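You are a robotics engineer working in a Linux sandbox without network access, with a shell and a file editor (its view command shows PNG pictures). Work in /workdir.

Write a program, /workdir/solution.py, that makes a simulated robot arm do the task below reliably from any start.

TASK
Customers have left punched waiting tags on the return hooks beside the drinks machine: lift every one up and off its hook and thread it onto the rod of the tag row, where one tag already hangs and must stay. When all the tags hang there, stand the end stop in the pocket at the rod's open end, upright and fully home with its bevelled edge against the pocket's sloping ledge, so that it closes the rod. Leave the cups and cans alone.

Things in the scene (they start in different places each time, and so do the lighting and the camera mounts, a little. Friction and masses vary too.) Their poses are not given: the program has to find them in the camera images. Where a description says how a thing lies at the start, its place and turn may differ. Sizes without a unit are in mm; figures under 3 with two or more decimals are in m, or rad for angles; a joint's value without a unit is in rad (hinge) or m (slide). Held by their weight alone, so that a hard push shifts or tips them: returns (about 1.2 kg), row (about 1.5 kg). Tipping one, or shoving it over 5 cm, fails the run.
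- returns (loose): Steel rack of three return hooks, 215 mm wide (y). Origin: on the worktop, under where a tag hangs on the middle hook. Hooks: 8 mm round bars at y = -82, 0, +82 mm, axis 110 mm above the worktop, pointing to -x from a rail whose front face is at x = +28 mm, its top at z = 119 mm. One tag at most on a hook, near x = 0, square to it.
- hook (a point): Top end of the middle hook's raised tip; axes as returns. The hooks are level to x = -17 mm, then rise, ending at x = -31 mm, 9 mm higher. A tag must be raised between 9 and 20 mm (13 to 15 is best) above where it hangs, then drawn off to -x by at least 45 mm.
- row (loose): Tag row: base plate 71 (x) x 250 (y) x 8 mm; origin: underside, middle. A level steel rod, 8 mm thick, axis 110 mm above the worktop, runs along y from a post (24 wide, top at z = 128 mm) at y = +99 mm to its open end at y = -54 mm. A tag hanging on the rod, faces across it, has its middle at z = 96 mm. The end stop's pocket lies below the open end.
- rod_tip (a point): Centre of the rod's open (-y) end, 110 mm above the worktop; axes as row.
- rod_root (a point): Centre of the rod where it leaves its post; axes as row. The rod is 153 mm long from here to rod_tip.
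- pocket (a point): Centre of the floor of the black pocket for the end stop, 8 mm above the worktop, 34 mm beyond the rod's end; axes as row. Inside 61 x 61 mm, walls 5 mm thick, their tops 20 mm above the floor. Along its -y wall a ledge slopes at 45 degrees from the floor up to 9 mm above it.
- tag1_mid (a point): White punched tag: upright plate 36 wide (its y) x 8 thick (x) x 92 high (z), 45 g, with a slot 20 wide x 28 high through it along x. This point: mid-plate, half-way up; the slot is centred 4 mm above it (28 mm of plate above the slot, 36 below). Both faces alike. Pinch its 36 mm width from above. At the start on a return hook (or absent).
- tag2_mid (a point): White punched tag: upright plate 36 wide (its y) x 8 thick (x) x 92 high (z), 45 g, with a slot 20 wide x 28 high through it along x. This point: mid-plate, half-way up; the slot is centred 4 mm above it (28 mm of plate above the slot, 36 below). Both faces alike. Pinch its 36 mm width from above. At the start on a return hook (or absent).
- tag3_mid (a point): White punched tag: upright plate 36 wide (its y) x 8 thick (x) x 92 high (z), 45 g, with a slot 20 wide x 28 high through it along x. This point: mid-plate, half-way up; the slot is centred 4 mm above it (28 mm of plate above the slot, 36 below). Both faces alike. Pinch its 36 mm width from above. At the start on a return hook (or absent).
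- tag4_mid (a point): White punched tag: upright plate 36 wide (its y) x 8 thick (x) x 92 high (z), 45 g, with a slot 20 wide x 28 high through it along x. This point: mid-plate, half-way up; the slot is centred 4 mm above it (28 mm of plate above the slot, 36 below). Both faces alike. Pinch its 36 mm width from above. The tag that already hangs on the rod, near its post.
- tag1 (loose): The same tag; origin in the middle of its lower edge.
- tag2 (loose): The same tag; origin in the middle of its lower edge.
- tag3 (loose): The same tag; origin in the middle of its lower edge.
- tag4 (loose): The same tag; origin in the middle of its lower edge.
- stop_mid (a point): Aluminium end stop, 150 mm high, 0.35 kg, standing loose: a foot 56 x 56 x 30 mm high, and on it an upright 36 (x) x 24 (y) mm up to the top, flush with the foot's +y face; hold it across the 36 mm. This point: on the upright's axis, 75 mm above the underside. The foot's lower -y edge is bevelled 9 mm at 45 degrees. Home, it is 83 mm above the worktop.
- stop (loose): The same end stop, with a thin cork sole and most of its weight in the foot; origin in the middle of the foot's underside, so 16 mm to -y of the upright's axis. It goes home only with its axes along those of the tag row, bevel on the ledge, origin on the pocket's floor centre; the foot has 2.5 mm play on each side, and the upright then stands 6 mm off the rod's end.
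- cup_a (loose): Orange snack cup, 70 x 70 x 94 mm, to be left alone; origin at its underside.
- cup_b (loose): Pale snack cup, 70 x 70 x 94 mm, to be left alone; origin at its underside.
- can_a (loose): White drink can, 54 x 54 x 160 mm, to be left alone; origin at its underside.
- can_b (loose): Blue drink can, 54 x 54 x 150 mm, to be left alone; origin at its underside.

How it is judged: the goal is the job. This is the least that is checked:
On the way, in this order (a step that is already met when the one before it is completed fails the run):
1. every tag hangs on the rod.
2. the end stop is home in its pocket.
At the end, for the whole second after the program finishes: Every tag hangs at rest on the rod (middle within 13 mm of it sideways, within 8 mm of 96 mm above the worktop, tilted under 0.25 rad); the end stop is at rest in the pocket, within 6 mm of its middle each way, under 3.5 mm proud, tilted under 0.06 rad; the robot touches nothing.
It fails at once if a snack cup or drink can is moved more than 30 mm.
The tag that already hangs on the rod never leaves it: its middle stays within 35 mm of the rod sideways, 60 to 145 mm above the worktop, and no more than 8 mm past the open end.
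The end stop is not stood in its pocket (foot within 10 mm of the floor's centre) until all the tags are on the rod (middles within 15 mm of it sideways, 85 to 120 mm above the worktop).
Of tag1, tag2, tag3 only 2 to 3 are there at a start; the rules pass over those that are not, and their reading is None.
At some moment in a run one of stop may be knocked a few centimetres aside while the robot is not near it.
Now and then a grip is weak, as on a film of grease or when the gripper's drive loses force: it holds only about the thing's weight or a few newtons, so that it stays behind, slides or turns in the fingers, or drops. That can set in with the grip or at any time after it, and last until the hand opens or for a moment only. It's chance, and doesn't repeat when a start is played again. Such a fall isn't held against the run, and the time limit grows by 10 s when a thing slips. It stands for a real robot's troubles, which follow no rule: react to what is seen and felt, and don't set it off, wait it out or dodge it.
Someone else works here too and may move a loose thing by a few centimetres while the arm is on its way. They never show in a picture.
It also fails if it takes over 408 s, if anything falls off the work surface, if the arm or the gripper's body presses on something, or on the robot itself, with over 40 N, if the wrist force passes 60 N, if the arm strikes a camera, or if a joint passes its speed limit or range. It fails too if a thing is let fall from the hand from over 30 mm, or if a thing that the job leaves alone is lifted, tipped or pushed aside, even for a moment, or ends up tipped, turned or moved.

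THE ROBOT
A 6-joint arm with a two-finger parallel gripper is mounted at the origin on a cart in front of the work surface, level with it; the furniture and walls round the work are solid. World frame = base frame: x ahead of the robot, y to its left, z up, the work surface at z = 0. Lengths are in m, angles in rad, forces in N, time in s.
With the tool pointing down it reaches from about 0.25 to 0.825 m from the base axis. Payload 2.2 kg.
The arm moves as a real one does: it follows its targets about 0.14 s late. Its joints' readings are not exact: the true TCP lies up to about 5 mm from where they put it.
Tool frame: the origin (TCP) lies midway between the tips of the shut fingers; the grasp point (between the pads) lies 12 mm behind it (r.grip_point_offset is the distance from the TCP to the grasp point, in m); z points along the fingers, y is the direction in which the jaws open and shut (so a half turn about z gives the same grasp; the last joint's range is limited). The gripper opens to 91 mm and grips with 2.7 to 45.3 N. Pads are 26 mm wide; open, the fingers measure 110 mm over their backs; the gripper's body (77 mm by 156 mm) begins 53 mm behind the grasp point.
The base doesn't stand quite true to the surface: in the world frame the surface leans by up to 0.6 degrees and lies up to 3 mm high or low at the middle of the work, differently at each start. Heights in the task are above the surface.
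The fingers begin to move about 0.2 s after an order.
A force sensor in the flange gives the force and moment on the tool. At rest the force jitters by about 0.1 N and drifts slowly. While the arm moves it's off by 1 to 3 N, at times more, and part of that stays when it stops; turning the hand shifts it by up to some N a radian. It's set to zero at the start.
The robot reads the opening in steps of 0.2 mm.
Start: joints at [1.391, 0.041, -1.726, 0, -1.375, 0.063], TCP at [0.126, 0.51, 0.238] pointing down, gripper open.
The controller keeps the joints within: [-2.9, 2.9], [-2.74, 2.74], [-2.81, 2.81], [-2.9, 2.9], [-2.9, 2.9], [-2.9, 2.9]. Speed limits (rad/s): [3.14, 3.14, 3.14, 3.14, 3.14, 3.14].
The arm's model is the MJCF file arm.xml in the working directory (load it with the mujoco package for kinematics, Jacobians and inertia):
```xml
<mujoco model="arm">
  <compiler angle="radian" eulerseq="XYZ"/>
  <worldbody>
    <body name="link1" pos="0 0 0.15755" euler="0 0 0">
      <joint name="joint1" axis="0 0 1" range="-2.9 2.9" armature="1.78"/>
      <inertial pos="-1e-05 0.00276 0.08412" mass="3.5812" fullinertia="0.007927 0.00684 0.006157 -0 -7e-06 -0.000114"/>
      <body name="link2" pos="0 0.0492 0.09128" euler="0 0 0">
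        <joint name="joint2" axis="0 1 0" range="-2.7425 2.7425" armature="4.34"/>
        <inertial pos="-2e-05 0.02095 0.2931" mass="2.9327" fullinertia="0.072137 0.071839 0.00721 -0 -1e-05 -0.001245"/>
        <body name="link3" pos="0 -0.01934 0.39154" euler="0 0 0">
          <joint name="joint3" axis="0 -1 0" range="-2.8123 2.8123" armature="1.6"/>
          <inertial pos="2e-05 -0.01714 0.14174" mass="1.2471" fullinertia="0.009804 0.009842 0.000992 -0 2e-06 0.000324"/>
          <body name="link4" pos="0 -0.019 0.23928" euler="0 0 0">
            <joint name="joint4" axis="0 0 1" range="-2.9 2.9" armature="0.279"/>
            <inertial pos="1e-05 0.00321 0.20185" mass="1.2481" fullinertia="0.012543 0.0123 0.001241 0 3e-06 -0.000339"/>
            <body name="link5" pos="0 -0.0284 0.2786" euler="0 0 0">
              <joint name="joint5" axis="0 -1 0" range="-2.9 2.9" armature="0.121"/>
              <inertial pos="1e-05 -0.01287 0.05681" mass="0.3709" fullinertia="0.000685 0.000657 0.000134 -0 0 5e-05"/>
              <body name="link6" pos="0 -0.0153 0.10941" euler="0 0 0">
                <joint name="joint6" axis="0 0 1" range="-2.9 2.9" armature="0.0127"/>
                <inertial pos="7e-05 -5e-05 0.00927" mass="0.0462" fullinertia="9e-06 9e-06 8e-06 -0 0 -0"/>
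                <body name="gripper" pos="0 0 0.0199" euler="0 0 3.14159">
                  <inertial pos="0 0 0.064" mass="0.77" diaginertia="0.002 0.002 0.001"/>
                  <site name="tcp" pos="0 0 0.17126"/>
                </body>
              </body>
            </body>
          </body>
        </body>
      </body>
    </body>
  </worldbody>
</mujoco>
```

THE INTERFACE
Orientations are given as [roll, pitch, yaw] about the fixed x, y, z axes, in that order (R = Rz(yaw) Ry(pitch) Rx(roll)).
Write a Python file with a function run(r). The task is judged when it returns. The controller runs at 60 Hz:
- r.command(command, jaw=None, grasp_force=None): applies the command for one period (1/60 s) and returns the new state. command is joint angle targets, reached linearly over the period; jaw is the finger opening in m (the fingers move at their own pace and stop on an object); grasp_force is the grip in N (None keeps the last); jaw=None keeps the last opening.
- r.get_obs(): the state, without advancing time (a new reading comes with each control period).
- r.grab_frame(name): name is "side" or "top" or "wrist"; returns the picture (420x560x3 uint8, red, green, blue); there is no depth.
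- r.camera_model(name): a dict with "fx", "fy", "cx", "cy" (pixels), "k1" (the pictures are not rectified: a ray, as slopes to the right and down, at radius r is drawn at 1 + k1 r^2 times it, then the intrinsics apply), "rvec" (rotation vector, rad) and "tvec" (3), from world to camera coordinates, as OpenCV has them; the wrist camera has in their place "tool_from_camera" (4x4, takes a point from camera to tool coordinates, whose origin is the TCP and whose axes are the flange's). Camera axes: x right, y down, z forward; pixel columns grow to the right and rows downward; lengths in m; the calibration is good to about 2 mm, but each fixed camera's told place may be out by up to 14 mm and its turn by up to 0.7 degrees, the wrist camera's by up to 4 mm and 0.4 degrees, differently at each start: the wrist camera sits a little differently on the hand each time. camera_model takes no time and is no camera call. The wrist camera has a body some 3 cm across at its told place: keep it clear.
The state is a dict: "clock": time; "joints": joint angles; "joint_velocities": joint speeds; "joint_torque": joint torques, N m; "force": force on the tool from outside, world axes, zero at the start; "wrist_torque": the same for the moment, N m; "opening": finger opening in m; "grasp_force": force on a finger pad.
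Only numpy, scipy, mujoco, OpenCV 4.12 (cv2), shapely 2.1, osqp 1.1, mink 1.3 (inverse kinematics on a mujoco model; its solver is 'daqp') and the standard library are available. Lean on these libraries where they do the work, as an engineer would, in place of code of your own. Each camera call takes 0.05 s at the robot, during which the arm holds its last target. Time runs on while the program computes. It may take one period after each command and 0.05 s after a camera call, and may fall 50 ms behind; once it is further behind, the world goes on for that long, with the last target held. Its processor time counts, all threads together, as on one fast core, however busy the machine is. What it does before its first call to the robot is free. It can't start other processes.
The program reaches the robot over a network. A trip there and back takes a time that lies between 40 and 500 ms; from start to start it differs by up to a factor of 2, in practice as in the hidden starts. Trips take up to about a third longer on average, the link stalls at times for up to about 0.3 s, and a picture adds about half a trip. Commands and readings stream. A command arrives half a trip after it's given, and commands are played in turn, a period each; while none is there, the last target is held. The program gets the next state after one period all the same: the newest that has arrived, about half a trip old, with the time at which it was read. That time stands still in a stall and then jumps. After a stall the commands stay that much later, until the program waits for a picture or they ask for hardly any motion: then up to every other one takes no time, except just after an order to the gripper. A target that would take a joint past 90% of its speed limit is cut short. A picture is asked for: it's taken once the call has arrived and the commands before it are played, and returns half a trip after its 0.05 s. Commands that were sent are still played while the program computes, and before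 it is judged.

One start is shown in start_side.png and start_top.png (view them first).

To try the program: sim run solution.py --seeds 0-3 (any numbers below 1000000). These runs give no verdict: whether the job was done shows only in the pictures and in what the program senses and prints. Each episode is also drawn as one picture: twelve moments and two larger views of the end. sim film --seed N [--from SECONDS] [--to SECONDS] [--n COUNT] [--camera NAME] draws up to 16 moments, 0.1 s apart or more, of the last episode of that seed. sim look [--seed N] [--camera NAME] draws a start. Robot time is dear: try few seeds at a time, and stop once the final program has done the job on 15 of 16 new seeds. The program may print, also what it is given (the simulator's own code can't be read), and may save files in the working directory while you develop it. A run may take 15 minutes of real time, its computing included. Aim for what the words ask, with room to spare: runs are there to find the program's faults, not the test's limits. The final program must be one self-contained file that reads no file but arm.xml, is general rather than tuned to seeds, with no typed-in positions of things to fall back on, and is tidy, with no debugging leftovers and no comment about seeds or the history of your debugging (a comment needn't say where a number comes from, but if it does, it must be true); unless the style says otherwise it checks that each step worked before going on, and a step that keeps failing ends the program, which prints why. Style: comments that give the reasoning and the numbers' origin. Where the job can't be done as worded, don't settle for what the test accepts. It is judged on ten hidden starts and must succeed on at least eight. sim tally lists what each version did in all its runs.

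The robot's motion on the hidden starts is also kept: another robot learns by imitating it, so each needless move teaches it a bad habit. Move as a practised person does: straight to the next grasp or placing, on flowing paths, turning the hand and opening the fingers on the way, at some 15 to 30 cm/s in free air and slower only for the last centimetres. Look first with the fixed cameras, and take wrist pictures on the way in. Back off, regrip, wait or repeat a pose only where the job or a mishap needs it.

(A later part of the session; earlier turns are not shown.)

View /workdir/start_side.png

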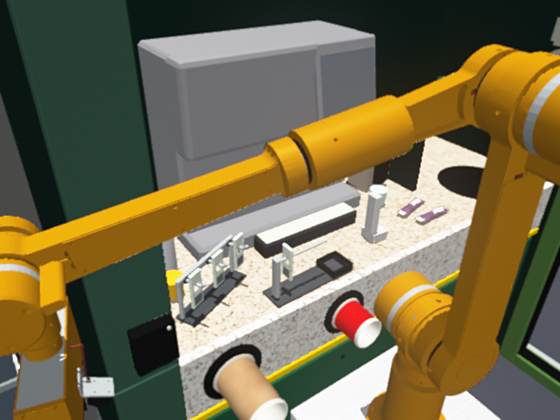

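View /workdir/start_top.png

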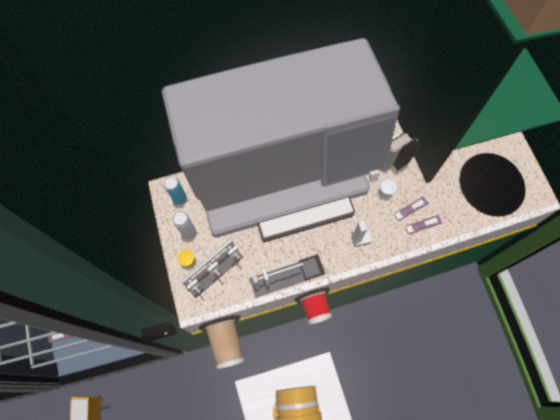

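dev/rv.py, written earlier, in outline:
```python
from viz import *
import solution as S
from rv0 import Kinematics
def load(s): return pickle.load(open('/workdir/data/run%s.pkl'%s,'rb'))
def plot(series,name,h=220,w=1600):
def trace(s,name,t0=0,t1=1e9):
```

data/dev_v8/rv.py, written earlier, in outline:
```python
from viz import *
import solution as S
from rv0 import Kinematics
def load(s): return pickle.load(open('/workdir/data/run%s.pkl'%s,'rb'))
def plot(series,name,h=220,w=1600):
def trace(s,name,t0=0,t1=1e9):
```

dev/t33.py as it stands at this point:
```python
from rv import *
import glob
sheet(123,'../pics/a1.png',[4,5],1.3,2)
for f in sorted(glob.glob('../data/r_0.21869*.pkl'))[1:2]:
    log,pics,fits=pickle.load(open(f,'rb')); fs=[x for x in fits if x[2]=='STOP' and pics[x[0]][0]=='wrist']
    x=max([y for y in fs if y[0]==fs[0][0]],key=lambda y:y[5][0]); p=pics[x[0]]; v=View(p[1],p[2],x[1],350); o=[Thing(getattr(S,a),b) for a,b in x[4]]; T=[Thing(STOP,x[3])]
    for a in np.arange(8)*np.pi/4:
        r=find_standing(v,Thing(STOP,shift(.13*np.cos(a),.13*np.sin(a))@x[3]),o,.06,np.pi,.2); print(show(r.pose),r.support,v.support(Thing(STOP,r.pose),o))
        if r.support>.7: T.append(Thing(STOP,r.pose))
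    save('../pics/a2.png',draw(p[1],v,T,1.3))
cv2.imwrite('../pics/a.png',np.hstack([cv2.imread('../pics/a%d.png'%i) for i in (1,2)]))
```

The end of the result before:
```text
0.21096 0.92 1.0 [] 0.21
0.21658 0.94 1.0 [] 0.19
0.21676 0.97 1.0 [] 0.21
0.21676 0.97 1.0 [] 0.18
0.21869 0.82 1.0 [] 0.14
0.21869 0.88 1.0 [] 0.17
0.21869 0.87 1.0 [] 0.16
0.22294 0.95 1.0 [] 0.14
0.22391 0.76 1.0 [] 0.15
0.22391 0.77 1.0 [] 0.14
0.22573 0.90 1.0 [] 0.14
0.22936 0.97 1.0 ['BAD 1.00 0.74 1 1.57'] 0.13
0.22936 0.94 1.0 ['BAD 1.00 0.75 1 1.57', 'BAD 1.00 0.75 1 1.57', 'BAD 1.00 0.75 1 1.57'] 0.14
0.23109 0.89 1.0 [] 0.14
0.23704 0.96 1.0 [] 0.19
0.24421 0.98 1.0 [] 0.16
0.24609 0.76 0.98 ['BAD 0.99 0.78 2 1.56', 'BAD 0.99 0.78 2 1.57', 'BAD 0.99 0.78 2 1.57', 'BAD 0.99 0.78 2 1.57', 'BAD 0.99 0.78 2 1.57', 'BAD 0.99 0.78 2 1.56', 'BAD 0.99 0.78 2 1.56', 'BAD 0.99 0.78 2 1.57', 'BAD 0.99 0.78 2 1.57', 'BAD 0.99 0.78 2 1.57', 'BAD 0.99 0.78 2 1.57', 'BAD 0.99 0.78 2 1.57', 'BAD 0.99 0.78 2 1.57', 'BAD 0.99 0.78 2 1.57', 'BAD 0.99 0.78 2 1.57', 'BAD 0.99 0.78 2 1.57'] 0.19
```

```bash
cd /workdir/dev; cat > t33.py <<'E'
from rv import *
import glob
ims=[]
for f in (sorted(glob.glob('../data/r_0.22936*.pkl'))[-1],sorted(glob.glob('../data/r_0.24609*.pkl'))[-1],sorted(glob.glob('../data/r_0.22573*.pkl'))[-1]):
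    log,pics,fits=pickle.load(open(f,'rb')); fs=[x for x in fits if x[2]=='STOP' and pics[x[0]][0]=='wrist']
    x=max([y for y in fs if y[0]==fs[0][0]],key=lambda y:y[5][0]); p=pics[x[0]]; v=View(p[1],p[2],x[1],350); o=[Thing(getattr(S,a),b) for a,b in x[4]]
    T=[Thing(STOP,settle(v,Thing(STOP,x[3]@about_z(a*np.pi/2)),STANDING,o,9).pose) for a in range(4)]; print([round(float(v.support(t,o)),2) for t in T])
    c=(v.project(apply(x[3],[0,0,.08]))*3).astype(int); c=np.clip(c,270,[1400,980]); ims.append(np.hstack([draw(p[1],v,[t],3)[c[1]-270:c[1]+270,c[0]-270:c[0]+270] for t in T]))
save('../pics/a.png',np.vstack(ims))
E
python3 t33.py
```

View /workdir/pics/a.png

```text
[0.95, 0.73, 0.5, 0.56]
[0.79, 0.79, 0.66, 0.51]
[0.91, 0.46, 0.83, 0.47]
```

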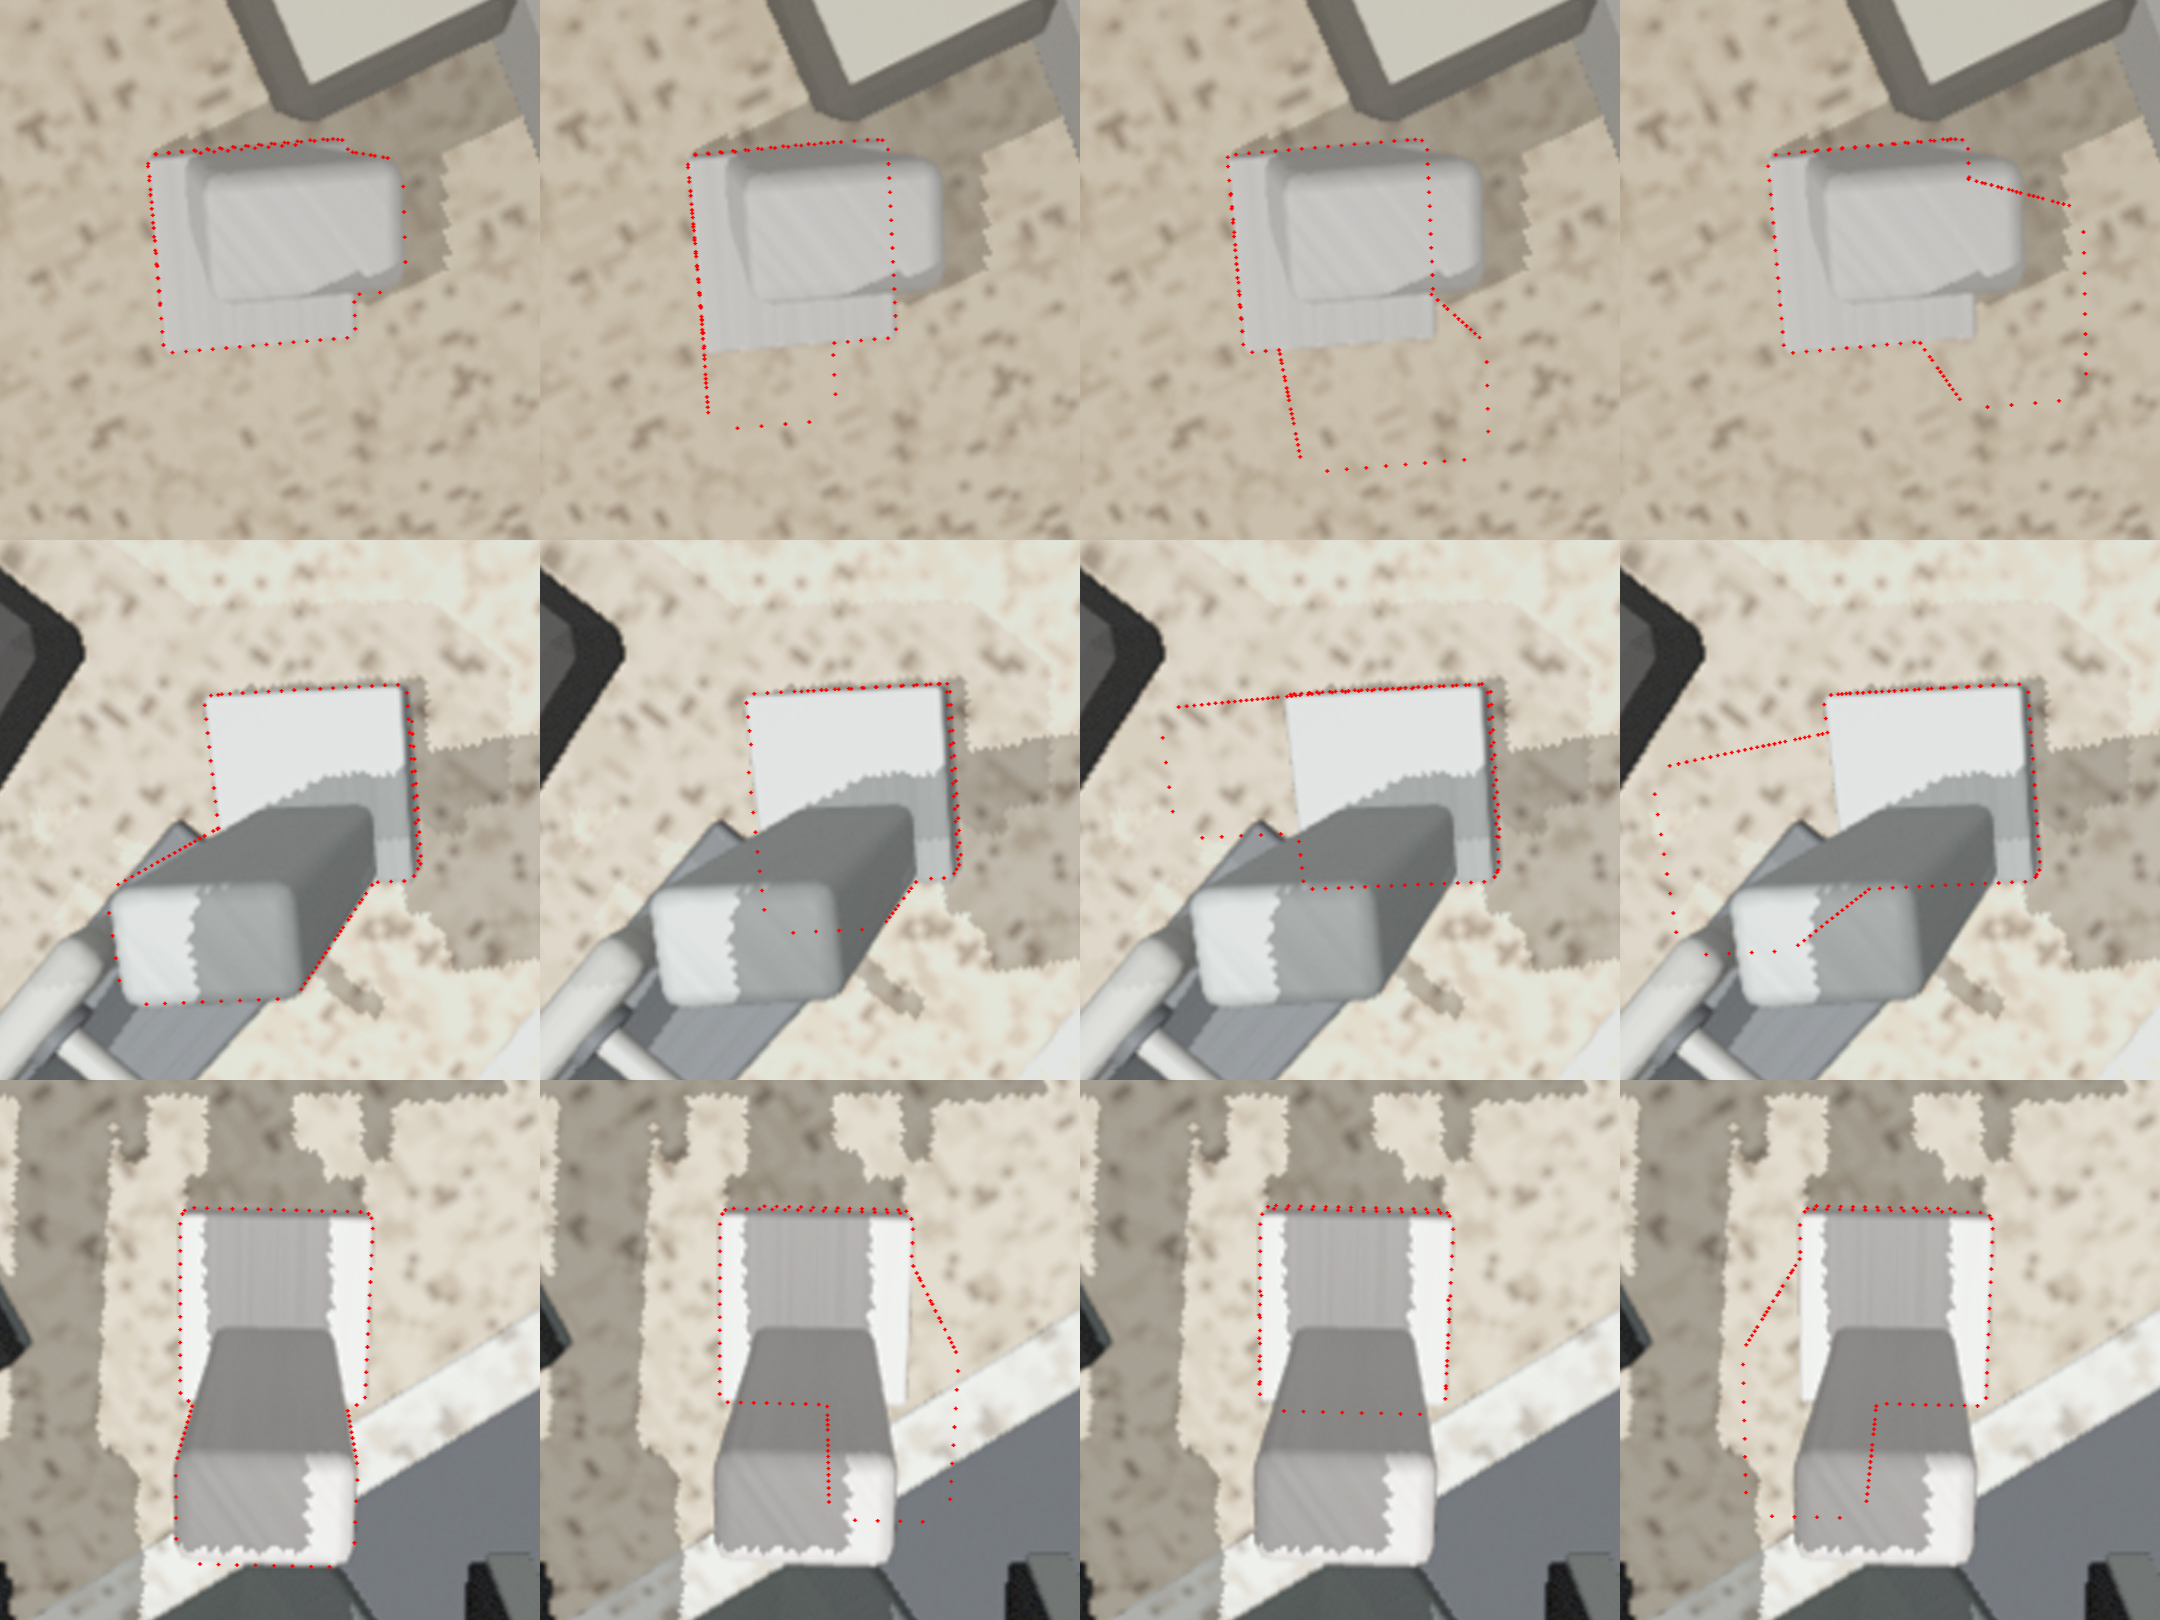

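```bash
cd /workdir/dev; cat > t34.py <<'E'
from rv import *
import glob
B=S.STOP.boxes
V={'now':S.STOP,'s2':Shape(B,2),'s1.5':Shape(B,1.5),'cap':Shape(B+[box((-16.5,16.5),(5.5,26.5),(149,150),WHITE)],1.5)}
M={k:[] for k in V}
for f in sorted(glob.glob('../data/r_*.pkl')):
    log,pics,fits=pickle.load(open(f,'rb')); fs=[x for x in fits if x[2]=='STOP' and pics[x[0]][0]=='wrist']
    if not fs: continue
    x=max([y for y in fs if y[0]==fs[0][0]],key=lambda y:y[5][0]); p=pics[x[0]]; v=View(p[1],p[2],x[1],350); o=[Thing(getattr(S,a),b) for a,b in x[4]]
    for k,sh in V.items():
        F=[settle(v,Thing(sh,x[3]@about_z(a*np.pi/2)),STANDING,o,9) for a in range(4)]; M[k].append((F[0].support,F[0].support-max(f.support for f in F[1:]),distance(F[0].pose,x[3])*1000))
for k in V: print(k,*np.round(np.array(M[k]).T,2),sep='\n ')
E
python3 t34.py
```

```text
now
 [0.93 0.96 0.97 0.97 0.82 0.88 0.87 0.95 0.77 0.78 0.91 0.97 0.95 0.9  0.96 0.99 0.79]
 [0.27 0.16 0.25 0.23 0.38 0.4  0.4  0.45 0.1  0.09 0.08 0.24 0.21 0.33 0.15 0.32 0.  ]
 [0.38 1.07 0.26 0.54 0.32 0.47 0.19 0.88 0.4  0.29 0.77 0.33 0.46 0.18 0.64 0.23 1.15]
s2
 [0.93 0.97 0.96 0.97 0.8  0.87 0.88 0.95 0.8  0.81 0.91 0.98 0.95 0.9  0.97 0.99 0.81]
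 [0.26 0.15 0.24 0.23 0.31 0.35 0.36 0.43 0.11 0.11 0.08 0.22 0.19 0.31 0.23 0.3  0.02]
 [0.47 0.91 0.08 0.44 0.35 0.12 0.12 0.94 0.36 0.35 0.54 0.62 0.67 0.33 0.42 0.29 1.29]
s1.5
 [0.93 0.96 0.97 0.97 0.82 0.88 0.88 0.95 0.8  0.8  0.91 0.97 0.95 0.91 0.97 0.99 0.81]
 [0.28 0.16 0.22 0.21 0.35 0.34 0.34 0.45 0.14 0.13 0.09 0.22 0.2  0.33 0.24 0.25 0.04]
 [0.48 0.95 0.09 0.21 0.29 0.11 0.34 0.85 0.37 0.43 0.45 0.57 0.72 0.61 0.46 0.5  1.46]
cap
 [0.8  0.78 0.74 0.75 0.67 0.68 0.69 0.75 0.66 0.66 0.71 0.75 0.75 0.76 0.78 0.74 0.67]
 [0.32 0.15 0.19 0.19 0.24 0.24 0.26 0.37 0.16 0.18 0.13 0.25 0.25 0.29 0.22 0.17 0.08]
 [0.23 0.25 3.37 3.22 5.26 1.82 2.2  0.14 1.68 1.58 0.33 2.33 1.65 4.45 0.73 3.28 0.69]
```

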